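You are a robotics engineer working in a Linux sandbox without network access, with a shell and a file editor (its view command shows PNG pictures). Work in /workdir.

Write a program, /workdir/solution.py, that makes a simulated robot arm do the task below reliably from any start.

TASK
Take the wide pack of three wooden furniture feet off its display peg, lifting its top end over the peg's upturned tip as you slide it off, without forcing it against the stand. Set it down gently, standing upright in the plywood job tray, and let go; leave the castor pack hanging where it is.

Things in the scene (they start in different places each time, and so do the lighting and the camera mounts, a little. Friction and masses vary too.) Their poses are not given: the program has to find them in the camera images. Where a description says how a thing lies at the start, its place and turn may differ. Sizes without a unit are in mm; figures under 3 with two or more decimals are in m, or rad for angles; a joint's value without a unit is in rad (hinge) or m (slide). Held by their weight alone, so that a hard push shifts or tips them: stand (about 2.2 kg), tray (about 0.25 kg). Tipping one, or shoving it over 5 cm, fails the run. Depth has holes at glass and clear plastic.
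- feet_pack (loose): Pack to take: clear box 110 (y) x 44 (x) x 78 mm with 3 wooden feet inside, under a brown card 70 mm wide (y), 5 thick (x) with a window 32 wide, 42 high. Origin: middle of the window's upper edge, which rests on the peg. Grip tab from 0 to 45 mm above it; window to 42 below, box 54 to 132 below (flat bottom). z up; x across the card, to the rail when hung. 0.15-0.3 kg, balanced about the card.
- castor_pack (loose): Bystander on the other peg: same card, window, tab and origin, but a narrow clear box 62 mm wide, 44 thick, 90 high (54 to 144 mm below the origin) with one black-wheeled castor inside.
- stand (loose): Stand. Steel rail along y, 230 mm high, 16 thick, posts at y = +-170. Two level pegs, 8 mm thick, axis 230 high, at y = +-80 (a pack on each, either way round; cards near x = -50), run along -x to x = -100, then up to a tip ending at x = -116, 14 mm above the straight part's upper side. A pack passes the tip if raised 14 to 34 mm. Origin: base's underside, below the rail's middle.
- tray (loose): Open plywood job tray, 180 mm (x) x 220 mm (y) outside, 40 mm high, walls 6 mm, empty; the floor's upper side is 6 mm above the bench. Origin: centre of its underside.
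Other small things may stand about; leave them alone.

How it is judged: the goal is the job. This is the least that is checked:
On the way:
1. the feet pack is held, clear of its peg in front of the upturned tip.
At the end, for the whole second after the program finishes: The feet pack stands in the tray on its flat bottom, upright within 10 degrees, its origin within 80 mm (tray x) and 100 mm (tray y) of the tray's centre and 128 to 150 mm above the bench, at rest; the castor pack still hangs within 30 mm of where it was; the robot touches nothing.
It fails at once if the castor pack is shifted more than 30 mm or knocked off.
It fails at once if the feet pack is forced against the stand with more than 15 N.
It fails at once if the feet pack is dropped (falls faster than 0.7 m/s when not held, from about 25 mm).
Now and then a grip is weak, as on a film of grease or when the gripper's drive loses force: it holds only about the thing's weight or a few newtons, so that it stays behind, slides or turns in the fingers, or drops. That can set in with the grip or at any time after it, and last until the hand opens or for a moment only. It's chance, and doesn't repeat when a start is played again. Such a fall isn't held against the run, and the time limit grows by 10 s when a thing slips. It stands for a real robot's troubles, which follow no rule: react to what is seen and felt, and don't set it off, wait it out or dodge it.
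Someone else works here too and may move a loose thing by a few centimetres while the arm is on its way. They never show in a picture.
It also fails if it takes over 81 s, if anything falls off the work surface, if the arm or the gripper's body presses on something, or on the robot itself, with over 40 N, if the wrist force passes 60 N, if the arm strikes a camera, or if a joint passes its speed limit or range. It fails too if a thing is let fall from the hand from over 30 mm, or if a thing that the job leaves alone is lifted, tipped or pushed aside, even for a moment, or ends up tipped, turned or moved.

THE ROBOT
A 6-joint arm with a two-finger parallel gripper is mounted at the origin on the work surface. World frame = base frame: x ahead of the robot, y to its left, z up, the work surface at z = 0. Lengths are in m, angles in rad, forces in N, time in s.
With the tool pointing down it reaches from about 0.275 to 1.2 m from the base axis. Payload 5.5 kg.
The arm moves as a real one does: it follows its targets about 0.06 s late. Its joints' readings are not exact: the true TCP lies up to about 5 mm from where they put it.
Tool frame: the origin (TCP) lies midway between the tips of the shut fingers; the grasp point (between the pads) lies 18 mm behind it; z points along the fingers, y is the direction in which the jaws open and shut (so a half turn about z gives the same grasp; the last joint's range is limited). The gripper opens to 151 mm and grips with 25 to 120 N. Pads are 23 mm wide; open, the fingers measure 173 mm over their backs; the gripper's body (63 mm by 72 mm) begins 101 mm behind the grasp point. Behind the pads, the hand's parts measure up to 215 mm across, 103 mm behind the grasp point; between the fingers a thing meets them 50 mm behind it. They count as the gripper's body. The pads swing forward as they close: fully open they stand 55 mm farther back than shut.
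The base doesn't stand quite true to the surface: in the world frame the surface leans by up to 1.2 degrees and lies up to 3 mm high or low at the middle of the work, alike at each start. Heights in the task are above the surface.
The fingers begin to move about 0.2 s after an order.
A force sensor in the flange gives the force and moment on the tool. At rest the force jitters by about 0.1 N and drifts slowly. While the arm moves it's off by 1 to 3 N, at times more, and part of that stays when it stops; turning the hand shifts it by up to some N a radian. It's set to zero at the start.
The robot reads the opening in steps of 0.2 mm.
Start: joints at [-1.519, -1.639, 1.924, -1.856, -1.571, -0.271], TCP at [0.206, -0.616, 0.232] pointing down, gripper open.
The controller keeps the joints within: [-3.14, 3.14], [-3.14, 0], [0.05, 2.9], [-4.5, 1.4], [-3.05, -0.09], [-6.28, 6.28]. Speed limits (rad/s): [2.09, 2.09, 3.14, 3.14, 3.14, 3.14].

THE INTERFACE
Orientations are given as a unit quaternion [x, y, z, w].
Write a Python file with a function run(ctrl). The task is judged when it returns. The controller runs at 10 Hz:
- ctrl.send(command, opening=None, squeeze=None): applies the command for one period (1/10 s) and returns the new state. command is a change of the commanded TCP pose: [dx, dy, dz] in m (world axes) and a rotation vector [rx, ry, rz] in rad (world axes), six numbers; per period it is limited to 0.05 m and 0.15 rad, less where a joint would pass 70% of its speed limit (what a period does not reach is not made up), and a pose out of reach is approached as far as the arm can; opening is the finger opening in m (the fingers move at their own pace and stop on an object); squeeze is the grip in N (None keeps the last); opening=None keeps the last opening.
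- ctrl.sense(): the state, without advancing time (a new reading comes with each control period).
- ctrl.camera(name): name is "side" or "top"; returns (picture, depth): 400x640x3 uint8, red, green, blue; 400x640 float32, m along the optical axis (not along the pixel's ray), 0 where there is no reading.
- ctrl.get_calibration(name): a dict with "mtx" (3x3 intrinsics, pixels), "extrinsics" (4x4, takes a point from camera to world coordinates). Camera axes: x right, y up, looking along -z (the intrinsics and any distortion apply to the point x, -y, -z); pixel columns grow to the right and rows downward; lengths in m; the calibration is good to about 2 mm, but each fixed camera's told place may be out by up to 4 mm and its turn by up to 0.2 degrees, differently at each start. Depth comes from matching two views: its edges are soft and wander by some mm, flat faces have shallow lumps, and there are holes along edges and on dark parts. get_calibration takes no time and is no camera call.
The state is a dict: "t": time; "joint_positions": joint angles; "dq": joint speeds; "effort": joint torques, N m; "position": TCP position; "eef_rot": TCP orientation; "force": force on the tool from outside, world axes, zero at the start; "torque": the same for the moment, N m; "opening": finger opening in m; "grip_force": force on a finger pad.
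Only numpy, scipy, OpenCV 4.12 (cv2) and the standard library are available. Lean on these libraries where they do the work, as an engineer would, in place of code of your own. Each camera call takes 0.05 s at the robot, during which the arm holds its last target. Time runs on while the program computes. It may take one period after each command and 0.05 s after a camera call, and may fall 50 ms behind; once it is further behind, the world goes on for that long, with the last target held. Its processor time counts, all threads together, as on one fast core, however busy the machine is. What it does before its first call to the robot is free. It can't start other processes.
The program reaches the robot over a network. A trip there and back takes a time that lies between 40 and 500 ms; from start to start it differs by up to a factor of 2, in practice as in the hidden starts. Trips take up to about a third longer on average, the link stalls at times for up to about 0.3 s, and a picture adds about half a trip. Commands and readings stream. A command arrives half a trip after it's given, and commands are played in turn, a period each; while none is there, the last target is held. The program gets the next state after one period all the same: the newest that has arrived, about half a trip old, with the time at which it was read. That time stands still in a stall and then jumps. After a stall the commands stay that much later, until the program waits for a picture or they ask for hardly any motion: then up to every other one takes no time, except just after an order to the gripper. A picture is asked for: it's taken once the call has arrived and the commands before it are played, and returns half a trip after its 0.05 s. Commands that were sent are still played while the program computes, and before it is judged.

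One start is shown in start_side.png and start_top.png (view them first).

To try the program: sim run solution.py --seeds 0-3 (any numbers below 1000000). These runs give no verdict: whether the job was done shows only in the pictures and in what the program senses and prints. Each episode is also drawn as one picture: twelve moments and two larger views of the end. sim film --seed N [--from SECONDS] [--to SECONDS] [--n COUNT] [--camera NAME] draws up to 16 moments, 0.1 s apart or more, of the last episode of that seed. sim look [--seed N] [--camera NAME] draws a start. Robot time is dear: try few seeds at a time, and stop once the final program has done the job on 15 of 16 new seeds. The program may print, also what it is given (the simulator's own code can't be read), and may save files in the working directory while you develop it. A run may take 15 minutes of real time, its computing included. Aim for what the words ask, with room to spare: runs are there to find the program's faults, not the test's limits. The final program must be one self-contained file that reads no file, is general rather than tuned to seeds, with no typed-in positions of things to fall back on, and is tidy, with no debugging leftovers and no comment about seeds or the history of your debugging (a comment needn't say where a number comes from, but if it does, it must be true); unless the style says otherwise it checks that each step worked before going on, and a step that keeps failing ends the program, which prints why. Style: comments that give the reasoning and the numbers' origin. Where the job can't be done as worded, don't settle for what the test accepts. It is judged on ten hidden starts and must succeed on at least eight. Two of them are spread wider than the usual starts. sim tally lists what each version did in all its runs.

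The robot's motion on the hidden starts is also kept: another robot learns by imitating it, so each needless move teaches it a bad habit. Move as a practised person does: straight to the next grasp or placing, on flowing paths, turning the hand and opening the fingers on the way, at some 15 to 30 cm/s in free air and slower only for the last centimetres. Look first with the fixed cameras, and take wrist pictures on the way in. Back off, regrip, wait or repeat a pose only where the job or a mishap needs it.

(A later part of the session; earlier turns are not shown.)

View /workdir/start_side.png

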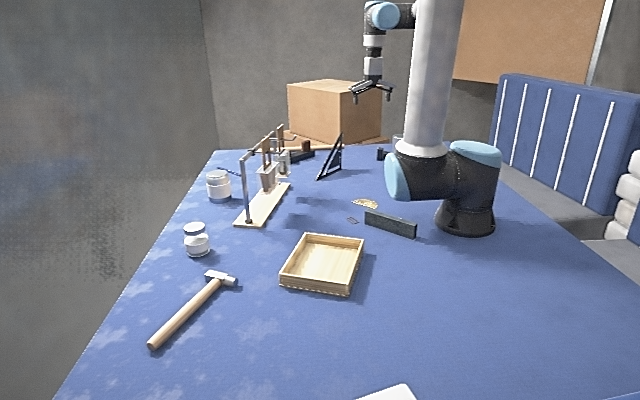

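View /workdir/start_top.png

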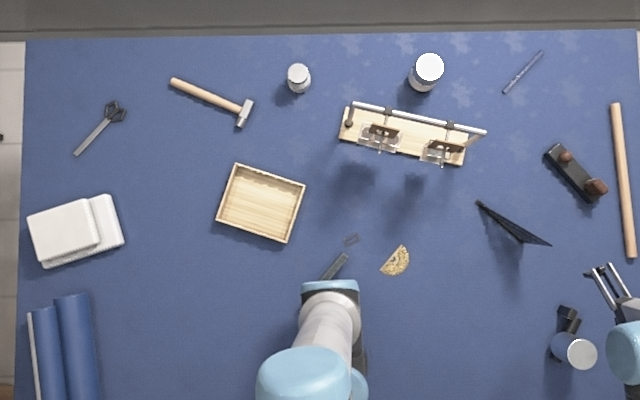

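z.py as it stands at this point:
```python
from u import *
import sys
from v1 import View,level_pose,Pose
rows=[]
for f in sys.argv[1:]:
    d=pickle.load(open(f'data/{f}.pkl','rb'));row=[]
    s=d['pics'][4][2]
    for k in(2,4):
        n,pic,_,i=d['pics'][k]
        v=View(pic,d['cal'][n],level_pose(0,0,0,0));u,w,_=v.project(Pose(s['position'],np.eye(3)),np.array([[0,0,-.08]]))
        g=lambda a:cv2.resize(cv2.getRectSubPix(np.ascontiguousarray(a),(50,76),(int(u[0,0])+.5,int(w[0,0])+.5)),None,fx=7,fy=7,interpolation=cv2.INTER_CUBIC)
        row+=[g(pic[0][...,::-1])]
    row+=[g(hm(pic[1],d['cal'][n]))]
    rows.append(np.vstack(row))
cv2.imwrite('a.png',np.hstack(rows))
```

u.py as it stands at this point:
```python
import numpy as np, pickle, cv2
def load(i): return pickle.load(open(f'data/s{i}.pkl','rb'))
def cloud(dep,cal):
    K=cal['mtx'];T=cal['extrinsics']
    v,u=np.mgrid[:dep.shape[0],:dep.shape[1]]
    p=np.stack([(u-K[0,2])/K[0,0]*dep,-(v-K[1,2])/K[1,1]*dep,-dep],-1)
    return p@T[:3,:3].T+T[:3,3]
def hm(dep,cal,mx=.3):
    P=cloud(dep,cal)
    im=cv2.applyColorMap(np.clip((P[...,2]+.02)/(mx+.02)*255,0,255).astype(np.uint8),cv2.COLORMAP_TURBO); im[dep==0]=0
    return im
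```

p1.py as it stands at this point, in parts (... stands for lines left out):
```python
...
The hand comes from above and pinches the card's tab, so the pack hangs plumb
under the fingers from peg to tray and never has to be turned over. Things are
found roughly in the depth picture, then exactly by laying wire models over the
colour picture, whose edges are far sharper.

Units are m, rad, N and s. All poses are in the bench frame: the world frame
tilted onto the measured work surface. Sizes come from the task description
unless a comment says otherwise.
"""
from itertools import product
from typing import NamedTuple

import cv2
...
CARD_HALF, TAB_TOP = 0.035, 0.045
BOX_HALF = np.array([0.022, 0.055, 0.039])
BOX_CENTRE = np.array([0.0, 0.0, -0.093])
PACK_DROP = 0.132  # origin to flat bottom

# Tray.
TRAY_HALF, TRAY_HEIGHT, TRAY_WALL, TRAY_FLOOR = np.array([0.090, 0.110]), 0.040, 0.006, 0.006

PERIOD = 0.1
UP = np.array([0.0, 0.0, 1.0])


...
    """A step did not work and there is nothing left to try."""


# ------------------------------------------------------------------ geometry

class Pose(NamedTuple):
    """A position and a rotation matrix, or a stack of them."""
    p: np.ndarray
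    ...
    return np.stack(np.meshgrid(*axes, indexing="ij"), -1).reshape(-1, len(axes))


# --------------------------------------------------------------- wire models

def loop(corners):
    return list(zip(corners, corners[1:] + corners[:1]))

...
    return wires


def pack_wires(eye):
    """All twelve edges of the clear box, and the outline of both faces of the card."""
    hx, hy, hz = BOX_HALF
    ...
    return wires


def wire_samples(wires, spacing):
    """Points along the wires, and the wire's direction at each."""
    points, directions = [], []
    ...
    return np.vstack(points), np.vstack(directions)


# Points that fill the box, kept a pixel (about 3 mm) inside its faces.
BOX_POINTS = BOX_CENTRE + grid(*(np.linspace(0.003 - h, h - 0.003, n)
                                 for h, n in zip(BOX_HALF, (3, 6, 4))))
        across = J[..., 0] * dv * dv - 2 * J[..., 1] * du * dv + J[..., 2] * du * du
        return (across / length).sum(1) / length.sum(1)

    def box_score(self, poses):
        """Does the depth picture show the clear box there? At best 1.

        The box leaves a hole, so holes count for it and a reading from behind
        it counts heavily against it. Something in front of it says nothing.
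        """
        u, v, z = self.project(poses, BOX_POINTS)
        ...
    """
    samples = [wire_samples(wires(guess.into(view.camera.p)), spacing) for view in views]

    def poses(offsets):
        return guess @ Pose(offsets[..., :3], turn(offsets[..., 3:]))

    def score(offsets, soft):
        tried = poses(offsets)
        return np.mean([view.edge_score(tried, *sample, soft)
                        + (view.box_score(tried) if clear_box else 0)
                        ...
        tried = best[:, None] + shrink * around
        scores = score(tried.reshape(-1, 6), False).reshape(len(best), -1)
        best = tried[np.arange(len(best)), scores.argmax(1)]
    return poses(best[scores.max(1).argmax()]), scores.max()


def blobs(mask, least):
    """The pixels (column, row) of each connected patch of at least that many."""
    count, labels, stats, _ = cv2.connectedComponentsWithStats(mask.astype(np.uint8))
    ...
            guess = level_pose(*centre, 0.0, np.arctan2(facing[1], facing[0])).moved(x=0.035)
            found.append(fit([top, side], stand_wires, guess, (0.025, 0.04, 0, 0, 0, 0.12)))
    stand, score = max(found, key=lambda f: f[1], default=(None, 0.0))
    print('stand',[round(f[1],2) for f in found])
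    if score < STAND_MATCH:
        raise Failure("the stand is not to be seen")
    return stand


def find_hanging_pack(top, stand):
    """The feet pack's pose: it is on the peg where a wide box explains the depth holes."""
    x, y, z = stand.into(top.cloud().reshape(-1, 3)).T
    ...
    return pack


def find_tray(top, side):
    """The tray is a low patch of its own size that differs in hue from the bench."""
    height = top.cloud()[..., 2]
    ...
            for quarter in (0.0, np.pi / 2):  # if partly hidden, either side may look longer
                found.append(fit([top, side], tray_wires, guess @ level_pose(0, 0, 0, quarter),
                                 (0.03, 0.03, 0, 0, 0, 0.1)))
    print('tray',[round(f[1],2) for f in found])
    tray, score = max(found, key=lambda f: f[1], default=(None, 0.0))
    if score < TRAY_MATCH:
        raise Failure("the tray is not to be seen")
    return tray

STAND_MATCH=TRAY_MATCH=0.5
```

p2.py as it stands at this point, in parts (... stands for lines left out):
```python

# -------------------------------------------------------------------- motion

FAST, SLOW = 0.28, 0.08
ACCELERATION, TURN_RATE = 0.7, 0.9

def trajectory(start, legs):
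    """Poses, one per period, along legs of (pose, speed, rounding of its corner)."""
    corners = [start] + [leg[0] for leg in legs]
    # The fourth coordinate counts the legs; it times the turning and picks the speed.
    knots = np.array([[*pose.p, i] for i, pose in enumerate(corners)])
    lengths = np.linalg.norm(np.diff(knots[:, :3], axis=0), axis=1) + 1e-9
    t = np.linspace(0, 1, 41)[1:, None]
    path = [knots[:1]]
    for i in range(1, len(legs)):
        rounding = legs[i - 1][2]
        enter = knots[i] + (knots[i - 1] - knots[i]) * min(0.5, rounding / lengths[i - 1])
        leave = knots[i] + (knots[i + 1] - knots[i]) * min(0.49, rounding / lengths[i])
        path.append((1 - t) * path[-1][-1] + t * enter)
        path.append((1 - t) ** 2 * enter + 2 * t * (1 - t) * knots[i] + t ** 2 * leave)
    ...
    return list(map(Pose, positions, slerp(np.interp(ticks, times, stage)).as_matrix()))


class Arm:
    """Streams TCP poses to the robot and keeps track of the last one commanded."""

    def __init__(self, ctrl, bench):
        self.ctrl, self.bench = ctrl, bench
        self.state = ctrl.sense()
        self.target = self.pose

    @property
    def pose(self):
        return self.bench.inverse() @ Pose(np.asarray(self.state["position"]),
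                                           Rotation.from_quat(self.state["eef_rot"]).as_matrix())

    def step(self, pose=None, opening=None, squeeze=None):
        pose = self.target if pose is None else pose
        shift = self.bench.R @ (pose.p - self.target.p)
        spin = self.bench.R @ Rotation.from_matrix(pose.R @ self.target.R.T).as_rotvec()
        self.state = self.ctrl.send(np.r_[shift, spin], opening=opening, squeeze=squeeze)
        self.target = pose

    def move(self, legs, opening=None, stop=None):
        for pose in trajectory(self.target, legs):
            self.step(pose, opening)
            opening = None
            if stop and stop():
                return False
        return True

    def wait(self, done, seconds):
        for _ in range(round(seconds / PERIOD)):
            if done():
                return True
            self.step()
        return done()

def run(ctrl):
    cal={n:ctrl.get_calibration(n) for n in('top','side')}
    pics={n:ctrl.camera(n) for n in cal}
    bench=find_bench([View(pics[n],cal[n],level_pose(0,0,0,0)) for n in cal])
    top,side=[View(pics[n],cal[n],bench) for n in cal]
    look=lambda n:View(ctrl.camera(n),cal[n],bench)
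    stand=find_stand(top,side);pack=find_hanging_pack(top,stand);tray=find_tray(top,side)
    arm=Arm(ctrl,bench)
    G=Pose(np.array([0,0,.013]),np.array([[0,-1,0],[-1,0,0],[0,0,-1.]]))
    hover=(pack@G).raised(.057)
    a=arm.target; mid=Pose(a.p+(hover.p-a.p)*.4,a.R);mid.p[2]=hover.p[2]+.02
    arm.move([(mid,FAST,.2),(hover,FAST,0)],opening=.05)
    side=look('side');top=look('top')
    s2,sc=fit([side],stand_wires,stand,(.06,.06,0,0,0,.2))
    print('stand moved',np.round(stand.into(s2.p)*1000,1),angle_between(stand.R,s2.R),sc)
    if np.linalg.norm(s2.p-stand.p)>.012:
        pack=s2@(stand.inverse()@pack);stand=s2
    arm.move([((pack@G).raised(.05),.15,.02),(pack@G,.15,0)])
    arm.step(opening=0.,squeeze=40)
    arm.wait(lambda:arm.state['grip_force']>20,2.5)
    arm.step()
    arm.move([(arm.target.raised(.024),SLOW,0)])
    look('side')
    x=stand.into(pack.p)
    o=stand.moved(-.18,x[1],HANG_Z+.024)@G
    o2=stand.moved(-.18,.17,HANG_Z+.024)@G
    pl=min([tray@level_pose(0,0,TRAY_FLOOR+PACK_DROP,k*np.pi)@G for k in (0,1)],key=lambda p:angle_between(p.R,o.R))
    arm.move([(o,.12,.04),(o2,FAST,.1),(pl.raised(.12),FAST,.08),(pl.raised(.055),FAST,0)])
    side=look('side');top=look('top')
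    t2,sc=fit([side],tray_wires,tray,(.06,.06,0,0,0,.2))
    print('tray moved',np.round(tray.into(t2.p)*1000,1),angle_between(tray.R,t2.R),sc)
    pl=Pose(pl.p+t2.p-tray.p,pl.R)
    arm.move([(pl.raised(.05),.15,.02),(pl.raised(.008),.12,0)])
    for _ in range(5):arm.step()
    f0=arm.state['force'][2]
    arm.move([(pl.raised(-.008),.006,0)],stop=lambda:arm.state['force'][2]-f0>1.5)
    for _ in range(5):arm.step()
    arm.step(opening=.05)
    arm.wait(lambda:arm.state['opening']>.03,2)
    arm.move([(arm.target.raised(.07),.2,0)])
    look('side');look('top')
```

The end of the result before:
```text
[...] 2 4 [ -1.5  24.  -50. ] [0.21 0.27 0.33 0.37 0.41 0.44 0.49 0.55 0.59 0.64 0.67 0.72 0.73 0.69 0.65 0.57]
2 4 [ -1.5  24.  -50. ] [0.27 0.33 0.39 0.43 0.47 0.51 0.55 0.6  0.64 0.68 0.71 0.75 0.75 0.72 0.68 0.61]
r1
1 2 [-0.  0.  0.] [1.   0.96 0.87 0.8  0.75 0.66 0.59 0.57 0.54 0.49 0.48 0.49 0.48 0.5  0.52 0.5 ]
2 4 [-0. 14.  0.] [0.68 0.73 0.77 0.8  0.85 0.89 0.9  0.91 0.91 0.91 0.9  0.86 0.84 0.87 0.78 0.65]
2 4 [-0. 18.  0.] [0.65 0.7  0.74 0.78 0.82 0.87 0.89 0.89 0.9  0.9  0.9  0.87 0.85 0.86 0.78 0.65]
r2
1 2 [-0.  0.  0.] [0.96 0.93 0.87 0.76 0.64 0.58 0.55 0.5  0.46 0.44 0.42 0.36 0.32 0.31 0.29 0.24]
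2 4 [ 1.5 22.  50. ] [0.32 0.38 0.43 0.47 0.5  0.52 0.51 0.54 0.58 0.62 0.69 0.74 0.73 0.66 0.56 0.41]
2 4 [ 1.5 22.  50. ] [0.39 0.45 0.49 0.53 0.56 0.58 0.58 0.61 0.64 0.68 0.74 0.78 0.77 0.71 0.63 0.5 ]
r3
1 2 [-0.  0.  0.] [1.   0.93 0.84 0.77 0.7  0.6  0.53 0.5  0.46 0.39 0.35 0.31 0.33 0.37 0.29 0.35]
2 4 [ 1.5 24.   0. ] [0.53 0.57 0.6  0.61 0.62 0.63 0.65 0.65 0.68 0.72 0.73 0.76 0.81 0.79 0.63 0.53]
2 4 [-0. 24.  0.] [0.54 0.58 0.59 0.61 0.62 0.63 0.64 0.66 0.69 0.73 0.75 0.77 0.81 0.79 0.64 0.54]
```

```bash
cd /workdir; python3 - <<'E'
s=open('p1.py').read()
s=s.replace('''colour picture, whose edges are far sharper.
''','''colour picture, whose edges are far sharper.

A picture stops the arm, so after the first look there is only one where a
mistake would cost: above the tab (has anything been moved?), after the lift (has
the pack come along?), above the tray (both questions) and at the end. These use
the side camera, as the wrist hides the work from the top one. A pack that slips
is taken again, from the peg or from wherever it has fallen.
''')
s=s.replace('''PACK_DROP = 0.132  # origin to flat bottom
''','''PACK_DROP = 0.132  # origin to flat bottom
CASTOR_HALF, CASTOR_CENTRE = (0.022, 0.031, 0.045), (0.0, 0.0, -0.099)  # the other pack's box
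''')
s=s.replace('''PERIOD = 0.1
''','''# Least scores of a true match. In trial pictures the stand and the tray scored
# 1.05 or more, other things and wrong ways round 0.3 to 0.85.
STAND_MATCH, TRAY_MATCH = 0.75, 0.9
PACK_MATCH = 1.6

# The way off the peg.
TIP_HEIGHT = 0.013  # fingertips over the peg: 8 mm of arm and bench error, 5 to spare
LIFT = 0.024        # the middle of the 14 to 34 mm that pass the tip
EXIT_X = -0.19      # here the box passes both tips sideways with 50 mm to spare
HOVER = 0.057       # fingertips 25 mm over the tab; the pack's bottom 23 mm over the tray's rim

# Hand.
TAB_OPENING = 0.050  # 22 mm of room on each side of the card
TAB_SQUEEZE, BOX_SQUEEZE = 30.0, 60.0  # ten times the weight; more where it must hold a moment
EMPTY = 0.0015       # the 5 mm card reads about 3 mm between the soft pads
PAD_BEHIND_TIP = 0.018
WRIST_BEHIND_TCP = 0.40  # from the joint readings, which fit a UR10e

# Motion.
FAST, NEAR, CREEP = 0.28, 0.12, 0.004
ACCELERATION, TURN_RATE = 0.7, 0.9
TOUCH, BUMP = 3.5, 8.0  # force changes above the sensor's error in slow and in brisk moves
PERIOD = 0.1
ATTEMPTS = 5

''')
s=s.replace('''

# ------------------------------------------------------------------ geometry''','''

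class Mishap(Exception):
    """The pack is not where it should be; the hand is empty and may try again."""


# ------------------------------------------------------------------ geometry''')
s=s.replace('''

# --------------------------------------------------------------- wire models''','''

def block(centre, half, counts=(2, 2, 2)):
    """Points that fill a cuboid; by default its corners."""
    return centre + grid(*(np.linspace(-h, h, n) for h, n in zip(half, counts)))


def varied(pose, offsets):
    """The pose with each row of offsets (shift, rotation vector) applied in its own frame."""
    return pose @ Pose(offsets[..., :3], turn(offsets[..., 3:]))


# --------------------------------------------------------------- wire models''')
a=s.index('def pack_wires');b=s.index('def wire_samples')
s=s[:a]+'''def box_wires(margin=0.0):
    hx, hy, hz = BOX_HALF + margin
    low, high = BOX_CENTRE[2] - hz, BOX_CENTRE[2] + hz
    return (rectangle(hx, hy, low) + rectangle(hx, hy, high)
            + [((x, y, low), (x, y, high)) for x, y in product((-hx, hx), (-hy, hy))])


def pack_wires(eye):
    """All twelve edges of the clear box, and the outline of the card's nearer face."""
    x, lid = np.copysign(0.0025, eye[0]), BOX_CENTRE[2] + BOX_HALF[2]
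    return box_wires() + loop([(x, -CARD_HALF, lid), (x, -CARD_HALF, TAB_TOP),
                               (x, CARD_HALF, TAB_TOP), (x, CARD_HALF, lid)])[:3]


'''+s[b:]
a=s.index('# Points that fill the box');b=s.index('# ------',a)
s=s[:a]+'''# Points that fill the box to a pixel (3 mm) inside its faces, and a cage two pixels outside.
BOX_POINTS = block(BOX_CENTRE, BOX_HALF - 0.003, (3, 6, 4))
CAGE_POINTS = wire_samples(box_wires(0.006), 0.025)[0]


'''+s[b:]
a=s.index('    def box_score');b=s.index('def fit(')
s=s[:a]+'''    def sample(self, image, poses, points):
        """An image's values where the model points fall."""
        u, v, _ = self.project(poses, points)
        return cv2.remap(image, u, v, cv2.INTER_LINEAR)

    def box_score(self, poses):
        """How well the depth picture shows the clear box, for each pose.

        The box leaves a hole, so holes count for it and a reading from behind it
        counts heavily against it; something in front of it says nothing. Readings
        from behind the cage show that the hole ends where the box does.
        """
        u, v, z = self.project(poses, np.vstack([BOX_POINTS, CAGE_POINTS]))
        seen = cv2.remap(self.depth, u, v, cv2.INTER_NEAREST, borderValue=1e-3)
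        n, behind = len(BOX_POINTS), seen > z - 0.015  # allowing for depth noise
        return (seen[:, :n] == 0).mean(1) - behind[:, :n].mean(1) + behind[:, n:].mean(1)


'''.replace("counts heavily against","counts against")+s[b:]
s=s.replace('''    def poses(offsets):
        return guess @ Pose(offsets[..., :3], turn(offsets[..., 3:]))

''','').replace('tried = poses(offsets)','tried = varied(guess, offsets)').replace('return poses(best[','return varied(guess, best[')
s=s.replace('''def blobs(''','''def fit_pack(views, guess, reach):
    return fit(views, pack_wires, guess, reach, spacing=0.01, clear_box=True)


def blobs(''')
a=s.index('def find_hanging_pack');b=s.index('def find_tray')
s=s[:a]+'''def find_cards(top, stand):
    """The pose of a pack on each peg, from the depth points on its card."""
    x, y, z = stand.into(top.cloud().reshape(-1, 3)).T
    poses = []
    for peg in (-PEG_Y, PEG_Y):
        # Clear of the rail, beside the peg and above the box.
        card = ((x > PEG_TIP_X) & (x < -0.018) & (abs(y - peg) > 0.008)
                & (abs(y - peg) < CARD_HALF) & (abs(z - HANG_Z - 0.015) < 0.045))
        poses.append(stand.moved(np.median(x[card]), peg, HANG_Z) if card.sum() > 10 else None)
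    return poses


def find_packs(top, side, stand):
    """The feet pack and the castor pack: the wide box fits the first better."""
    cards = find_cards(top, stand)
    if any(card is None for card in cards):
        raise Failure("there is not a pack on each peg")
    along_peg = (0.008, 0, 0, 0, 0, 0)
    # Only the top camera sees the width; the cards may hang a little askew.
    print('DBG packs',[(stand.into(c.p)[:2].round(3),round(fit_pack([top], c, (0.008, 0, 0, 0, 0, 0.15))[1],2)) for c in cards])
    castor, feet = sorted(cards, key=lambda c: fit_pack([top], c, (0.008, 0, 0, 0, 0, 0.15))[1])
    return fit_pack([top, side], feet, along_peg)[0], castor


'''.replace("    along_peg = (0.008, 0, 0, 0, 0, 0)\n","").replace("along_peg","(0.008, 0, 0, 0, 0, 0)")+s[b:]
s=s.replace("    print('stand',[round(f[1],2) for f in found])\n","").replace("    print('tray',[round(f[1],2) for f in found])\n","")
s=s.replace("\nSTAND_MATCH=TRAY_MATCH=0.5\n",'''

def unhidden(view, pack, stand, castor):
    """1 in the pixels where the hanging pack can show, 0 where something is in front."""
    mask = np.ones(view.depth.shape, np.float32)
    other_peg = (PEG_TIP_X / 2, stand.into(castor.p)[1], RAIL_Z + 0.002)
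    for pose, corners in ((castor, block(CASTOR_CENTRE, CASTOR_HALF)),
                          (castor, block((0, 0, -0.005), (0.005, CARD_HALF, 0.05))),
                          (stand, block((0, 0, RAIL_Z), (0.01, POST_Y, 0.01))),
                          (stand, block(other_peg, (0.06, PEG_RADIUS, 0.007)))):
        u, v, z = view.project(pose, corners)
        if z.min() < view.camera.into(pack.p)[2]:
            cv2.fillConvexPoly(mask, cv2.convexHull(np.int32(np.c_[u[0], v[0]].round())), 0)
    return mask


class Likeness:
    """How the box looks on its peg, to know it again in a later picture.

    Seen from the side, the two packs overlap, and edges alone place the far one
    only to a centimetre. Its own colours (white lid, brown feet) do better.
    """
    POINTS = block(BOX_CENTRE, BOX_HALF + (0, 0, 0.008), (7, 6, 15))

    def __init__(self, view, pack, stand, castor):
        self.colours, self.visible = self.read(view, pack, unhidden(view, pack, stand, castor))

    def read(self, view, poses, mask):
        image = cv2.GaussianBlur(np.sqrt(view.rgb.astype(np.float32)), (0, 0), 0.6)
        image = cv2.transform(image, np.array([[1, 1, 1], [3, 0, -3.0]]))  # brightness, warmth
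        return view.sample(image, poses, self.POINTS), view.sample(mask, poses, self.POINTS)

    def match(self, view, pack, stand, castor, offsets):
        """The correlation with the view, for each offset of the pack."""
        colours, visible = self.read(view, varied(pack, offsets),
                                     unhidden(view, pack, stand, castor))
        weight = (visible * self.visible)[..., None] + 1e-6
        a, b = (c - (c * weight).sum(1, keepdims=True) / weight.sum(1, keepdims=True)
                for c in (self.colours, colours))
        ab, aa, bb = ((weight * c).sum((1, 2)) for c in (a * b, a * a, b * b))
        return ab / np.sqrt(aa * bb + 1e-9)


# The pack at rest: on its bottom, on a broad face, on an end. (It looks the same
# after a half turn about its z, which covers the other broad face and end.)
RESTING = turn([(0, 0, 0), (0, np.pi / 2, 0), (np.pi / 2, 0, 0)])


def find_fallen_pack(top, side, near):
    """The pack's pose, however it lies, within 0.3 m of where it was lost."""
    rng = np.random.default_rng(0)
    samples = wire_samples(pack_wires(UP), 0.012)

    def score(centres, R, soft):
        poses = Pose(centres - R @ BOX_CENTRE, R)
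        return np.mean([view.edge_score(poses, *samples, soft) + view.box_score(poses)
                        for view in (top, side)], 0)

    # The box makes a broad hole in the depth; the holes along edges are thin.
    holes = cv2.morphologyEx(np.uint8(top.depth == 0), cv2.MORPH_CLOSE, np.ones((3, 3)))
    holes = cv2.morphologyEx(holes, cv2.MORPH_OPEN, np.ones((5, 5)))
    holes = cv2.morphologyEx(holes, cv2.MORPH_CLOSE, np.ones((7, 7)))
    spots = [pixels.mean(0, keepdims=True) for pixels in blobs(holes, 100)]
    found = []
    for spot, resting in product(spots, RESTING):
        low, high = (top.on_level(spot, z)[0] for z in (0.02, 0.09))
        if np.linalg.norm((low - near)[:2]) > 0.3:
            continue
        # Six unknowns are too many for a grid, and it may lean on something.
        # So scatter poses along the spot's ray, then ever closer round the best.
        n = 2000
        centres = low + rng.random((n, 1)) * (high - low)
        R = turn(rng.uniform(0, 2 * np.pi, (n, 1)) * UP) @ resting
        for spread in np.geomspace(0.012, 0.0006, 14):
            centres = centres + rng.normal(0, spread, centres.shape)
            R = turn(rng.normal(0, 15 * spread, centres.shape)) @ R
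            scores = score(centres, R, spread > 0.002)
            best = np.repeat(np.argsort(-scores)[:25], 20)
            centres, R = centres[best], R[best]
        found.append((Pose(centres[0] - R[0] @ BOX_CENTRE, R[0]), scores.max()))
    print('DBG fallen',[(f[0].p.round(3),f[0].R[2].round(2),round(f[1],2)) for f in found])
    pack, best_score = max(found, key=lambda f: f[1], default=(None, 0.0))
    return pack if best_score > PACK_MATCH else None

''')
m=open('p2.py').read()
m=m[:m.index('class Arm')].replace('''FAST, SLOW = 0.28, 0.08
ACCELERATION, TURN_RATE = 0.7, 0.9

''','')
m=m.replace('''    t = np.linspace(0, 1, 41)[1:, None]
''','''    share = np.full(len(legs), 0.49)  # of a leg, the most that one corner may round off
    share[[0, -1]] = 0.95
    t = np.linspace(0, 1, 41)[1:, None]
''').replace('min(0.5, r','min(share[i - 1], r').replace('min(0.49, r','min(share[i], r').replace("rounding = legs[i - 1][2]","rounding = max(legs[i - 1][2], 1e-4)")
s+=m+'''class Arm:
    """Streams TCP poses to the robot and keeps track of the last one commanded."""

    def __init__(self, ctrl, bench):
        self.ctrl, self.bench = ctrl, bench
        self.target = self.pose

    @property
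    def pose(self):
        state = self.ctrl.sense()
        return self.bench.inverse() @ Pose(np.asarray(state["position"]),
                                           Rotation.from_quat(state["eef_rot"]).as_matrix())

    @property
    def force(self):
        return np.array(self.ctrl.sense()["force"])

    @property
    def opening(self):
        return self.ctrl.sense()["opening"]

    def step(self, pose, **gripper):
        shift = self.bench.R @ (pose.p - self.target.p)
        spin = self.bench.R @ Rotation.from_matrix(pose.R @ self.target.R.T).as_rotvec()
        self.ctrl.send(np.r_[shift, spin], **gripper)
        self.target = pose

    def move(self, legs, opening=None, grip=None, stop=None):
        """Follow the legs; False if stop() cut the move short.

        The fingers go to the opening on the way. With a grip (N) they are told to
        shut 0.3 s before the end: they take 0.2 s to start and longer to get there.
        """
        poses = trajectory(self.target, legs)
        orders = {0: {"opening": opening}}
        if grip:
            orders[max(0, len(poses) - 3)] = {"opening": 0.0, "squeeze": grip}
        for i, pose in enumerate(poses):
            self.step(pose, **orders.get(i, {}))
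            if stop and stop():
                return False
        return True

    def wait(self, done, seconds):
        """Hold still until done(); False if the time runs out first."""
        for _ in range(round(seconds / PERIOD)):
            if done():
                return True
            self.step(self.target)
        return done()

    def bump_guard(self):
        """A stop() for move: the force has changed by more than motion explains."""
        before = self.force
        return lambda: np.linalg.norm(self.force - before) > BUMP


# ------------------------------------------------------------------ planning

class Grasp(NamedTuple):
    tcp: Pose       # in the pack's frame
    width: float    # of what is between the pads
    opening: float  # to come and go with
    squeeze: float


def tool_axes(jaws, fingers):
    return np.column_stack([np.cross(jaws, fingers), jaws, fingers])


def pad_setback(opening):
    """The pads swing on an arc; a radius of 79 mm gives the stated 55 mm at full opening."""
    return 0.079 - np.sqrt(0.079 ** 2 - (opening / 2) ** 2)


def tab_grasps():
    return [Grasp(Pose(TIP_HEIGHT * UP, tool_axes([s, 0, 0], -UP)), 0.005, TAB_OPENING, TAB_SQUEEZE)
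            for s in (-1, 1)]


def box_grasps(pack):
    """Grasps of a toppled pack, with the jaws along the axis that it fell about.

    Standing it up takes a quarter turn. The hand does part of that beforehand by
    leaning towards the card, so that it still points downward at the tray.
    """
    across, upward = (1, 0) if abs(pack.R[2, 0]) > abs(pack.R[2, 1]) else (0, 1)
    jaws, face = np.eye(3)[across], np.eye(3)[upward] * np.sign(pack.R[2, upward])
    width = 2 * BOX_HALF[across]
    # 14 mm under the upper face, the fingertips stay 8 mm or more off the bench;
    # 15 mm towards the lid, the hand stays over the tray's rim afterwards.
    pads = BOX_CENTRE + (BOX_HALF[upward] - 0.014) * face + 0.015 * UP
    grasps = []
    for lean, s in product(np.radians([30, 45, 60, 72]), (-1, 1)):
        fingers = -np.sin(lean) * face - np.cos(lean) * UP
        tcp = pads + (PAD_BEHIND_TIP + pad_setback(width)) * fingers
        grasps.append(Grasp(Pose(tcp, tool_axes(s * jaws, fingers)),
                            width, width + 0.026, BOX_SQUEEZE))
    return grasps


def standing_in(tray, yaw):
    """The pack's pose in the middle of the tray: about 50 mm from the walls at yaw 0."""
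    return tray @ level_pose(0, 0, TRAY_FLOOR + PACK_DROP, yaw)


def intrusion(poses, opening, obstacles):
    """How deep the hand gets into the obstacles at these poses; negative if it stays clear."""
    tips = -pad_setback(opening)
    # Fingers, linkage, body and wrist as cuboids: half x, half y, from z, to z.
    parts = np.array([(0.012, opening / 2 + 0.011, tips - 0.04, tips),
                      (0.022, opening / 2 + 0.032, -0.14, tips - 0.04),
                      (0.050, 0.050, -0.28, -0.14),
                      (0.090, 0.090, -0.48, -0.28)])
    centres = parts[:, 2:].mean(1, keepdims=True) * UP
    halves = np.c_[parts[:, :2], (parts[:, 3] - parts[:, 2]) / 2]
    worst = -np.inf
    for pose in poses:
        inside = (halves - abs(pose.into(obstacles)[:, None] - centres)).min(2).max()
        # The arm can't bring its wrist within 0.275 m of the base axis.
        cramped = 0.28 - np.linalg.norm(pose.out(-WRIST_BEHIND_TCP * UP)[:2])
        worst = max(worst, inside, cramped)
    return worst


# ------------------------------------------------------------------- the job

class Job:
    def __init__(self, ctrl):
        self.ctrl = ctrl
        shots = [(ctrl.camera(name), ctrl.get_calibration(name)) for name in ("top", "side")]
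        self.bench = find_bench([View(*shot, level_pose(0, 0, 0, 0)) for shot in shots])
        self.arm = Arm(ctrl, self.bench)
        top, side = (View(*shot, self.bench) for shot in shots)
        self.stand, self.tray = find_stand(top, side), find_tray(top, side)
        self.pack, self.castor = find_packs(top, side, self.stand)
        self.peg = int(self.stand.into(self.pack.p)[1] > 0)  # index into find_cards
        self.hanging = True
        self.grasp = None
        self.remember(top, side)

    def look(self, name):
        return View(self.ctrl.camera(name), self.ctrl.get_calibration(name), self.bench)

    def remember(self, top, side):
        """Keep what later side pictures are compared with, and what is in the way."""
        # The side camera alone is some mm off, but equally so in every picture.
        self.stand_from_side = fit([side], stand_wires, self.stand, (0.008, 0.016, 0, 0, 0, 0.03))[0]
        if self.hanging:
            self.likeness = Likeness(side, self.pack, self.stand, self.castor)
        # Things on the bench: above the depth noise, and not the arm or its base.
        points = top.cloud()[::3, ::3].reshape(-1, 3)
        self.clutter = points[(points[:, 2] > 0.025) & (points[:, 2] < HANG_Z + TAB_TOP)
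                              & (np.linalg.norm(points[:, :2], axis=1) > 0.2)]

    def lost(self):
        """Have the fingers shut further than the pack would let them?"""
        return self.arm.opening < max(EMPTY, self.grasp.width - 0.015)

    def close_on_pack(self):
        """From the hover pose: in along the fingers, and grip."""
        arm, goal = self.arm, self.pack @ self.grasp.tcp
        legs = [(goal, NEAR, 0)]
        if np.linalg.norm(goal.into(arm.target.p)[:2]) > 0.003:  # it was moved: line up first
            legs.insert(0, (goal.moved(z=0.005 - HOVER), FAST, 0.015))
        if not arm.move(legs, grip=self.grasp.squeeze, stop=arm.bump_guard()):
            arm.move([(goal.moved(z=-HOVER), FAST, 0)], opening=self.grasp.opening)
            raise Mishap("the fingers met something on the way in")
        arm.wait(lambda: self.ctrl.sense()["grip_force"] > self.grasp.squeeze / 2, 1.5)
        if self.lost() or arm.opening > self.grasp.width + 0.010:
            raise Mishap("the fingers did not close on the pack")

    def let_go(self):
        """Open, and draw back along the fingers until they are clear of the pack."""
        arm, grasp = self.arm, self.grasp
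        arm.step(arm.target, opening=grasp.opening)
        if not arm.wait(lambda: arm.opening > grasp.width + 0.003, 2.5):
            raise Failure("the fingers do not open")
        arm.move([(arm.target.moved(z=-HOVER), FAST, 0)])

    def reach_for_peg(self):
        """Go above the tab, and follow the stand or the pack if they were moved meanwhile."""
        arm = self.arm
        self.grasp = min(tab_grasps(),
                         key=lambda g: angle_between(arm.target.R, self.pack.R @ g.tcp.R))
        hover = (self.pack @ self.grasp.tcp).raised(HOVER)
        # Gain the height in the first third, to pass well over the other pack's tab.
        crest = arm.target.p + (hover.p - arm.target.p) / 3
        crest[2] = hover.p[2] + 0.025
        arm.move([(Pose(crest, arm.target.R), FAST, 0.2), (hover, FAST, 0)], opening=TAB_OPENING)

        side = self.look("side")
        seen, score = fit([side], stand_wires, self.stand_from_side, (0.07, 0.07, 0, 0, 0, 0.25))
        if score < STAND_MATCH:
            raise Mishap("the stand is no longer where it was")
        change = seen @ self.stand_from_side.inverse()
        print('DBG stand',round(score,2),((change @ self.pack).p - self.pack.p).round(4))
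        if np.linalg.norm((change @ self.pack).p - self.pack.p) > 0.003:
            self.stand, self.pack, self.castor = (change @ pose for pose in
                                                  (self.stand, self.pack, self.castor))
        slides = np.arange(PEG_BEND_X, -RAIL_RADIUS, 0.0015) - self.stand.into(self.pack.p)[0]
        offsets = grid(slides, [0], [0], [0], [0], [0])
        scores = self.likeness.match(side, self.pack, self.stand, self.castor, offsets)
        print('DBG slide',slides[scores.argmax()].round(4),scores.max().round(2))
        if abs(slides[scores.argmax()]) > 0.003 and scores.max() > 0.6:
            self.pack = self.pack.moved(x=slides[scores.argmax()])
        self.likeness = Likeness(side, self.pack, self.stand, self.castor)

    def seen_lift(self):
        """How far the pack has risen: the highest of the lifts that fit about equally well."""
        # Gripping also centres the card between the pads and squares it up.
        offsets = grid(np.linspace(-0.01, 0.01, 11), [0], np.arange(0, LIFT + 0.003, 0.002),
                       [0], [0], [-0.07, 0, 0.07])
        scores = self.likeness.match(self.look("side"), self.pack, self.stand, self.castor, offsets)
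        print('DBG lift',offsets[scores.argmax()][[0,2]].round(3),scores.max().round(2),offsets[scores > scores.max() - 0.03, 2].max())
        return offsets[scores > scores.max() - 0.03, 2].max()

    def rehang(self, lift, why):
        """Give up this grip. Stopping 5 mm short keeps the card from being pressed on the peg."""
        if lift > 0.006 and not self.lost():
            self.arm.move([(self.arm.target.raised(0.005 - lift), NEAR, 0)])
        raise Mishap(why)

    def legs_to_tray(self, start, place):
        """Level from start to the tray, higher if clutter asks for it, and curving down."""
        line = np.linspace(start.p[:2], place.p[:2], 20)
        below = np.linalg.norm(self.clutter[:, None, :2] - line, axis=2).min(1) < 0.06
        x, y, _ = self.stand.into(self.clutter).T
        below &= (x < EXIT_X + 0.04) | (abs(y) > BOARD[1])  # the stand is passed, not crossed
        heights = np.sort(self.clutter[below, 2])[:-3]  # without stray points along edges
        needed = heights.max(initial=0.0) + 0.03 + place.p[2] - TRAY_FLOOR
        over = place.raised(max(start.p[2], needed) - place.p[2])
        legs = [(over, FAST, 0.13), (place.raised(HOVER), FAST, 0)]
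        if needed > start.p[2] + 0.01:
            print('DBG higher',needed)
            legs.insert(0, (start.raised(needed - start.p[2]), FAST, 0.04))
        return legs

    def fetch_from_peg(self):
        """Take the pack off its peg and bring it over the tray. Returns its pose-to-be there."""
        arm = self.arm
        self.reach_for_peg()
        self.close_on_pack()
        arm.move([(arm.target.raised(LIFT), NEAR, 0)])
        # A pack that has sunk in the fingers would catch on the tip, and over the
        # network the force would tell too late.
        lift = self.seen_lift()
        if self.lost() or lift < 0.015:
            self.rehang(lift, "the pack did not rise with the hand")

        lifted = arm.target
        peg_y = self.stand.into(self.pack.p)[1]
        legs = [(self.stand.moved(EXIT_X, peg_y, HANG_Z + LIFT) @ self.grasp.tcp, NEAR, 0.05)]
        tray_x, tray_y, _ = self.stand.into(self.tray.p)
        if tray_x > EXIT_X:  # the tray is beside the stand: keep in front of the tips until past them
            corner = self.stand.moved(EXIT_X, np.copysign(BOARD[1], tray_y), HANG_Z + LIFT)
            legs.append((corner @ self.grasp.tcp, FAST, 0.1))
        goal = min((standing_in(self.tray, yaw) for yaw in (0, np.pi)),
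                   key=lambda pose: angle_between(pose.R, self.pack.R))
        legs += self.legs_to_tray(legs[-1][0], goal @ self.grasp.tcp)

        bumped = arm.bump_guard()

        def caught():
            return self.stand.into(arm.pose.p)[0] > PEG_TIP_X - 0.02 and bumped() \\
                and np.linalg.norm(arm.pose.p - lifted.p) < 0.12

        if not arm.move(legs, stop=lambda: self.lost() or caught()):
            if self.lost():
                raise Mishap("the pack slipped out of the fingers")
            arm.move([(lifted, NEAR, 0)])
            self.rehang(self.seen_lift(), "the pack caught on the peg")
        return goal

    def plan_pickup(self):
        """For a fallen pack: the grasp, pose in the tray and route that turn the hand
        least, among those that keep it clear of everything."""
        start, pack = self.arm.target, self.pack
        own = (abs(pack.into(self.clutter) + 0.045 * UP) < (0.045, 0.075, 0.11)).all(1)
        rim = self.tray.out(wire_samples(rectangle(*(TRAY_HALF - 0.003), TRAY_HEIGHT), 0.01)[0])
        frame = self.stand.out(wire_samples(stand_wires(UP), 0.02)[0])
        camera = block(self.ctrl.get_calibration("side")["extrinsics"][:3, 3], [0.1] * 3, [4] * 3)
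        obstacles = np.vstack([self.clutter[~own][::2], rim, frame, camera])

        plans = []
        # Up to 25 degrees of lean, the tab can still be taken from above.
        for grasp in tab_grasps() if pack.R[2, 2] > 0.9 else box_grasps(pack):
            pick = pack @ grasp.tcp
            for yaw in np.arange(12) * np.pi / 6:
                goal = standing_in(self.tray, yaw)
                place = goal @ grasp.tcp
                # Steep hands and a pack that lies along the tray leave the most room.
                cost = (angle_between(start.R, pick.R) + angle_between(pick.R, place.R)
                        + 2 * (pick.R[2, 2] + place.R[2, 2]) + abs(np.sin(yaw)))
                plans.append((cost, grasp, pick, goal, place))

        tight = []
        for _, grasp, pick, goal, place in sorted(plans, key=lambda plan: plan[0]):
            depth = intrusion([pick, pick.moved(z=-HOVER), place], grasp.opening, obstacles)
            if depth > 0.003:
                continue
            # Rise, and draw away from the pegs if the pack has fallen near them.
            x, y, _ = self.stand.into(pick.p)
            away = np.clip(x - EXIT_X + 0.05, 0, 0.15) * (abs(y) < BOARD[1] + 0.05)
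            up = Pose(pick.p - away * self.stand.R[:, 0] + 0.13 * UP, pick.R)
            legs = [(up, FAST, 0.06)] + self.legs_to_tray(up, place)
            depth = max(depth, intrusion(trajectory(pick, legs)[2::3], grasp.width, obstacles))
            if depth < -0.008:
                return grasp, goal, legs
            tight.append((depth, (grasp, goal, legs)))
        if not tight:
            raise Failure("the pack has fallen where the hand can't get at it")
        return min(tight, key=lambda plan: plan[0])[1]

    def fetch_from_bench(self):
        """Pick the fallen pack up and bring it over the tray. Returns its pose-to-be there."""
        arm = self.arm
        self.grasp, goal, legs = self.plan_pickup()
        hover = (self.pack @ self.grasp.tcp).moved(z=-HOVER)
        print('DBG plan',hover.p.round(3),hover.R[:,2].round(2),(goal@self.grasp.tcp).R[:,2].round(2))
        back = hover.moved(z=-0.04)
        above = back.raised(max(0.01, arm.target.p[2] - back.p[2]))
        arm.move([(above, FAST, 0.08), (back, FAST, 0.04), (hover, NEAR, 0)],
                 opening=self.grasp.opening)
        self.close_on_pack()
        if not arm.move(legs, stop=self.lost):
            raise Mishap("the pack slipped out of the fingers")
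        return goal

    def set_down(self, goal):
        """From above the tray: lower the pack until the floor is felt."""
        arm, side = self.arm, self.look("side")
        tray, score = fit([side], tray_wires, self.tray, (0.07, 0.07, 0, 0, 0, 0.3))
        print('DBG tray',round(score,2),(tray.p-self.tray.p).round(4))
        if score > TRAY_MATCH and np.linalg.norm(tray.p - self.tray.p) > 0.008:
            goal, self.tray = tray @ self.tray.inverse() @ goal, tray
        # A pack that has sunk in the fingers will land that much sooner.
        held = arm.target @ self.grasp.tcp.inverse()
        seen, score = fit_pack([side], held.raised(-0.012), (0.008, 0, 0.024, 0, 0, 0))
        sunk = held.p[2] - seen.p[2]
        print('DBG sunk',round(sunk,4),round(score,2))
        if score < PACK_MATCH or sunk < 0.007:  # within the camera's error
            sunk = 0.0

        # The news of contact takes some 0.4 s to stop the arm, and the force grows
        # by about 10 N a mm, hence the creep. It can be short when the pack came
        # straight from the peg, whose height is known.
        doubt = 0.004 if self.hanging and not sunk else 0.010
        place = (goal @ self.grasp.tcp).raised(sunk)
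        legs = [(place.raised(doubt + 0.006), NEAR, 0), (place.raised(doubt), 0.03, 0),
                (place.raised(-doubt - 0.004), CREEP, 0)]
        if np.linalg.norm((place.p - arm.target.p)[:2]) > 0.003:
            legs.insert(0, (place.raised(HOVER - sunk - 0.005), FAST, 0.015))
        carrying = arm.force[2]
        arm.move(legs, stop=lambda: self.lost() or arm.force[2] - carrying > TOUCH)
        print('DBG touch',round(arm.pose.p[2]-place.p[2],4),round(arm.target.p[2]-place.p[2],4))
        if self.lost():
            raise Mishap("the pack slipped out of the fingers")
        # Take back what was commanded beyond the contact.
        arm.step(arm.target.raised(arm.pose.p[2] - arm.target.p[2]), opening=self.grasp.opening)
        self.pack = goal

    def stands_in_tray(self, pack):
        x, y, z = self.tray.into(pack.p)
        return (pack.R[2, 2] > np.cos(np.radians(8)) and abs(z - TRAY_FLOOR - PACK_DROP) < 0.010
                and (np.abs([x, y]) < TRAY_HALF - TRAY_WALL - BOX_HALF[0] + 0.005).all())

    def find_again(self):
        """After a mishap: swing the arm out of the cameras' way and see where the pack is."""
        arm, near = self.arm, self.arm.pose.p
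        start = arm.target
        jaws = np.cross(np.cross(UP, start.R[:, 1]), UP)
        clear = Pose(np.r_[start.p[:2], max(start.p[2] + 0.005, HANG_Z + TAB_TOP + 0.06)], start.R)
        upright = Pose(clear.p, tool_axes(jaws / np.linalg.norm(jaws), -UP))
        # The forearm runs to the right of the hand and the side camera looks from
        # the left, so a swing to the right clears both views.
        aside = Pose(turn(-0.65 * UP) @ clear.p, upright.R)
        arm.move([(clear, FAST, 0.03), (aside, FAST, 0)], opening=TAB_OPENING)
        for _ in range(3):  # it may still be rocking
            top, side = self.look("top"), self.look("side")
            stand, score = fit([side], stand_wires, self.stand, (0.07, 0.07, 0, 0, 0, 0.25))
            if score > STAND_MATCH:
                stand = fit([top, side], stand_wires, stand, (0.008, 0.016, 0, 0, 0, 0.03))[0]
                self.castor, self.stand = stand @ self.stand.inverse() @ self.castor, stand
            tray, score = fit([side], tray_wires, self.tray, (0.07, 0.07, 0, 0, 0, 0.3))
            if score > TRAY_MATCH:
                self.tray = tray
            pack = find_cards(top, self.stand)[self.peg]
            self.hanging = pack is not None
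            if not self.hanging:
                pack = find_fallen_pack(top, side, near)
            if pack is not None:
                self.pack = pack
                self.remember(top, side)
                return
        raise Failure("the pack is nowhere to be seen")

    def do(self):
        for _ in range(ATTEMPTS):
            try:
                self.set_down(self.fetch_from_peg() if self.hanging else self.fetch_from_bench())
                self.let_go()
                pack, score = fit_pack([self.look("side")], self.pack, (0.016, 0.016, 0, 0, 0, 0.1))
                print('DBG final',round(score,2),self.tray.into(pack.p).round(3))
                if score > PACK_MATCH and self.stands_in_tray(pack):
                    return
                raise Mishap("the pack is not seen standing in the tray")
            except Mishap as mishap:
                print(f"Looking again: {mishap}.")
                if not self.lost() and self.arm.opening < self.grasp.width + 0.015:
                    self.let_go()
            self.find_again()
            if self.stands_in_tray(self.pack):
                return
        raise Failure(f"the pack is not in the tray after {ATTEMPTS} attempts")


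def run(ctrl):
    try:
        Job(ctrl).do()
        print("Done: the feet pack stands in the tray.")
    except Failure as failure:
        print(f"Stopped: {failure}.")
'''
open('work.py','w').write(s)
E
cat > t6.py <<'E'
from u import load
from work import *
import pickle
for i in range(6):
    d=load(i)
    bench=find_bench([View(d[n+'0'],d[n],level_pose(0,0,0,0)) for n in('top','side')])
    top,side=[View(d[n+'0'],d[n],bench) for n in('top','side')]
    stand=find_stand(top,side);pack,c=find_packs(top,side,stand);tray=find_tray(top,side);print(stand.into(pack.p))
    if i<4:
        r=pickle.load(open(f'data/r{i}.pkl','rb'));V=[View(p[1],d[p[0]],bench) for p in r['pics']]
        g=standing_in(tray,0);p,s=fit_pack([V[7]],g,(.03,.03,.03,0,0,.1));print(g.into(p.p).round(3),s, 'empty',fit_pack([side],g,(.016,.016,0,0,0,.1))[1])
        p=find_fallen_pack(V[8],V[7],tray.p)
        p=find_fallen_pack(V[8],V[7],stand.p)
E
python3 t6.py
```

```text
DBG packs [(array([-0.057, -0.08 ]), np.float64(2.24)), (array([-0.049,  0.08 ]), np.float64(1.63))]
[-0.05018311 -0.08        0.234     ]
[0.003 0.005 0.003] 2.2666675905988676 empty 0.2995085914929707
DBG fallen [(array([0.613, 0.622, 0.146]), array([ 0.07, -0.5 ,  0.87]), np.float64(0.73)), (array([0.526, 0.705, 0.041]), array([-0.97,  0.26,  0.03]), np.float64(0.64)), (array([ 0.587,  0.601, -0.007]), array([-0.07,  0.86, -0.5 ]), np.float64(0.74)), (array([0.514, 0.38 , 0.079]), array([0.04, 0.2 , 0.98]), np.float64(1.41)), (array([0.608, 0.392, 0.046]), array([-0.89,  0.37,  0.27]), np.float64(1.24)), (array([ 0.607,  0.387, -0.055]), array([ 0.07,  0.91, -0.4 ]), np.float64(1.38)), (array([0.553, 0.601, 0.2  ]), array([-0.52, -0.31,  0.79]), np.float64(1.1)), (array([0.463, 0.507, 0.125]), array([-0.74,  0.62,  0.26]), np.float64(1.07)), (array([0.524, 0.451, 0.056]), array([-0.25,  0.73, -0.64]), np.float64(1.22)), (array([0.429, 0.462, 0.137]), array([-0.31, -0.56,  0.77]), np.float64(0.65)), (array([0.428, 0.382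, 0.07 ]), array([-0.98,  0.1 ,  0.18]), np.float64(0.64)), (array([0.44 , 0.476, 0.033]), array([ 0.21,  0.93, -0.31]), np.float64(0.72)), (array([0.25 , 0.396, 0.169]), array([ 0.31, -0.31,  0.9 ]), np.float64(0.53)), (array([0.321, 0.406, 0.171]), array([-0.36, -0.18,  0.92]), np.float64(0.48)), (array([0.355, 0.472, 0.074]), array([0.32, 0.95, 0.03]), np.float64(0.63))]
DBG fallen [(array([ 0.651, -0.142,  0.196]), array([-0.01,  0.48,  0.88]), np.float64(1.95)), (array([ 0.647, -0.203,  0.101]), array([-0.96,  0.27, -0.01]), np.float64(1.57)), (array([ 0.633, -0.009,  0.136]), array([-0.18,  0.98, -0.05]), np.float64(2.01)), (array([ 0.652, -0.291,  0.138]), array([ 0.26, -0.55,  0.79]), np.float64(1.84)), (array([ 0.56 , -0.32 ,  0.069]), array([-0.92, -0.37, -0.12]), np.float64(1.59)), (array([ 0.688, -0.264,  0.047]), array([-0.27,  0.94, -0.2 ]), np.float64(1.85))]
DBG packs [(array([-0.054, -0.08 ]), np.float64(2.1)), (array([-0.058,  0.08 ]), np.float64(1.5))]
[-0.05272683 -0.08        0.234     ]
[-0.004  0.017 -0.002] 2.5011679247172194 empty 0.2806320635959356
DBG fallen [(array([0.375, 0.303, 0.14 ]), array([0.02, 0.08, 1.  ]), np.float64(2.14)), (array([0.306, 0.334, 0.042]), array([-0.98, -0.22, -0.03]), np.float64(1.54)), (array([0.412, 0.388, 0.097]), array([0.04, 0.86, 0.5 ]), np.float64(1.95)), (array([0.383, 0.316, 0.15 ]), array([ 0.  , -0.24,  0.97]), np.float64(1.86)), (array([0.319, 0.215, 0.055]), array([-1.  ,  0.01,  0.03]), np.float64(1.29)), (array([0.342, 0.208, 0.056]), array([-0.09,  0.99, -0.11]), np.float64(1.85)), (array([0.395, 0.374, 0.162]), array([-0.04,  0.2 ,  0.98]), np.float64(1.76)), (array([0.337, 0.287, 0.102]), array([-0.96,  0.03,  0.27]), np.float64(1.34)), (array([0.318, 0.372, 0.084]), array([0.21, 0.98, 0.  ]), np.float64(1.48))]
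DBG fallen [(array([0.698, 0.059, 0.206]), array([-0.04,  0.45,  0.89]), np.float64(1.7)), (array([0.577, 0.008, 0.102]), array([-0.9 , -0.43,  0.04]), np.float64(1.51)), (array([0.702, 0.046, 0.15 ]), array([ 0.06,  0.94, -0.35]), np.float64(1.75)), (array([0.698, 0.059, 0.205]), array([-0.04, -0.31,  0.95]), np.float64(1.65)), (array([0.688, 0.088, 0.196]), array([-0.19, -0.02,  0.98]), np.float64(1.53)), (array([0.719, 0.015, 0.125]), array([0.22, 0.97, 0.  ]), np.float64(1.58))]
DBG packs [(array([-0.056, -0.08 ]), np.float64(2.03)), (array([-0.051,  0.08 ]), np.float64(1.31))]
[-0.05470496 -0.08        0.234     ]
[ 0.004 -0.004 -0.003] 2.2480441283698034 empty 0.2804685697110012
DBG fallen [(array([0.518, 0.495, 0.167]), array([0.43, 0.03, 0.9 ]), np.float64(1.5)), (array([0.536, 0.446, 0.157]), array([-0.43,  0.24,  0.87]), np.float64(1.41)), (array([0.492, 0.536, 0.149]), array([0.46, 0.53, 0.71]), np.float64(1.56)), (array([0.457, 0.311, 0.052]), array([0.06, 0.19, 0.98]), np.float64(1.35)), (array([0.413, 0.363, 0.017]), array([-0.9 ,  0.12, -0.42]), np.float64(1.33)), (array([ 0.561,  0.317, -0.037]), array([ 0.06,  0.98, -0.17]), np.float64(1.31)), (array([0.467, 0.317, 0.07 ]), array([ 0.04, -0.15,  0.99]), np.float64(1.14)), (array([0.509, 0.307, 0.034]), array([-0.39, -0.62,  0.68]), np.float64(1.18)), (array([ 0.485,  0.404, -0.008]), array([-0.11,  0.99, -0.02]), np.float64(1.13)), (array([0.207, 0.346, 0.201]), array([ 0.31, -0.44,  0.84]), np.float64(0.54)), (array([0.265, 0.501, 0.071]), array([-0.93, -0.15,  0.33]), np.float64(0.39)), (array([0.324, 0.432, 0.131]), array([0.32, 0.95, 0.04]), np.float64(0.59))]
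DBG fallen [(array([0.683, 0.014, 0.161]), array([ 0.1 , -0.03,  0.99]), np.float64(1.59)), (array([0.646, 0.015, 0.178]), array([-0.39, -0.01,  0.92]), np.float64(1.4)), (array([ 0.7  , -0.062,  0.078]), array([ 0.05,  1.  , -0.  ]), np.float64(1.54)), (array([ 0.594, -0.062,  0.206]), array([0.12, 0.39, 0.91]), np.float64(1.95)), (array([0.679, 0.024, 0.064]), array([-0.68,  0.49, -0.55]), np.float64(1.7)), (array([0.611, 0.065, 0.131]), array([-0.17,  0.99, -0.01]), np.float64(2.04)), (array([ 0.618, -0.246,  0.159]), array([ 0.22, -0.18,  0.96]), np.float64(1.88)), (array([ 0.635, -0.115,  0.06 ]), array([-0.98, -0.19,  0.07]), np.float64(1.45)), (array([ 0.658, -0.187,  0.062]), array([-0.25,  0.97, -0.03]), np.float64(1.86)), (array([ 0.62 , -0.245,  0.154]), array([ 0.24, -0.22,  0.95]), np.float64(1.82)), (array([ 0.661, -0.26 , -0.017]), array([-0.26,  0.56, -0.78]), np.float64(1.69)), (array([ 0.656, -0.194,  0.072]), array([-0.21,  0.96, -0.19]), np.float64(1.94))]
DBG packs [(array([-0.053, -0.08 ]), np.float64(2.4)), (array([-0.06,  0.08]), np.float64(1.48))]
[-0.05092585 -0.08        0.234     ]
[ 0.014 -0.03   0.006] 2.688089032365818 empty 0.10025056338671479
DBG fallen [(array([0.401, 0.445, 0.155]), array([ 0.02, -0.18,  0.98]), np.float64(2.11)), (array([0.421, 0.542, 0.15 ]), array([0.03, 0.65, 0.76]), np.float64(1.89)), (array([0.423, 0.542, 0.138]), array([0.04, 0.69, 0.72]), np.float64(2.06)), (array([0.346, 0.351, 0.121]), array([-0.09, -0.05,  0.99]), np.float64(0.95)), (array([ 0.308,  0.404, -0.078]), array([-0.64, -0.02, -0.77]), np.float64(0.97)), (array([ 0.314,  0.442, -0.013]), array([0.13, 0.95, 0.28]), np.float64(1.0)), (array([0.362, 0.591, 0.161]), array([-0.09, -0.5 ,  0.86]), np.float64(0.82)), (array([0.412, 0.62 , 0.128]), array([-0.96,  0.19,  0.19]), np.float64(1.22)), (array([0.472, 0.458, 0.139]), array([0.3 , 0.92, 0.27]), np.float64(1.24)), (array([0.126, 0.39 , 0.14 ]), array([0.39, 0.06, 0.92]), np.float64(0.54)), (array([0.136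, 0.511, 0.081]), array([-0.93,  0.12,  0.34]), np.float64(0.42)), (array([0.042, 0.389, 0.081]), array([-0.34,  0.93,  0.14]), np.float64(0.55))]
DBG fallen [(array([ 0.582, -0.219,  0.201]), array([ 0.08, -0.18,  0.98]), np.float64(1.89)), (array([ 0.554, -0.135,  0.065]), array([-0.98, -0.1 , -0.16]), np.float64(1.45)), (array([ 0.587, -0.122,  0.107]), array([-0.12,  0.98, -0.17]), np.float64(1.93)), (array([ 0.516, -0.055,  0.186]), array([-0.02, -0.46,  0.89]), np.float64(1.94)), (array([ 0.551, -0.085,  0.07 ]), array([-0.9 ,  0.03, -0.43]), np.float64(1.84)), (array([ 0.517, -0.111,  0.121]), array([ 0.06,  1.  , -0.01]), np.float64(2.28))]
DBG packs [(array([-0.05, -0.08]), np.float64(2.21)), (array([-0.052,  0.08 ]), np.float64(1.61))]
[-0.04709629 -0.08        0.234     ]
DBG packs [(array([-0.06, -0.08]), np.float64(1.74)), (array([-0.062,  0.08 ]), np.float64(2.11))]
[-0.05713085  0.08        0.234     ]
```

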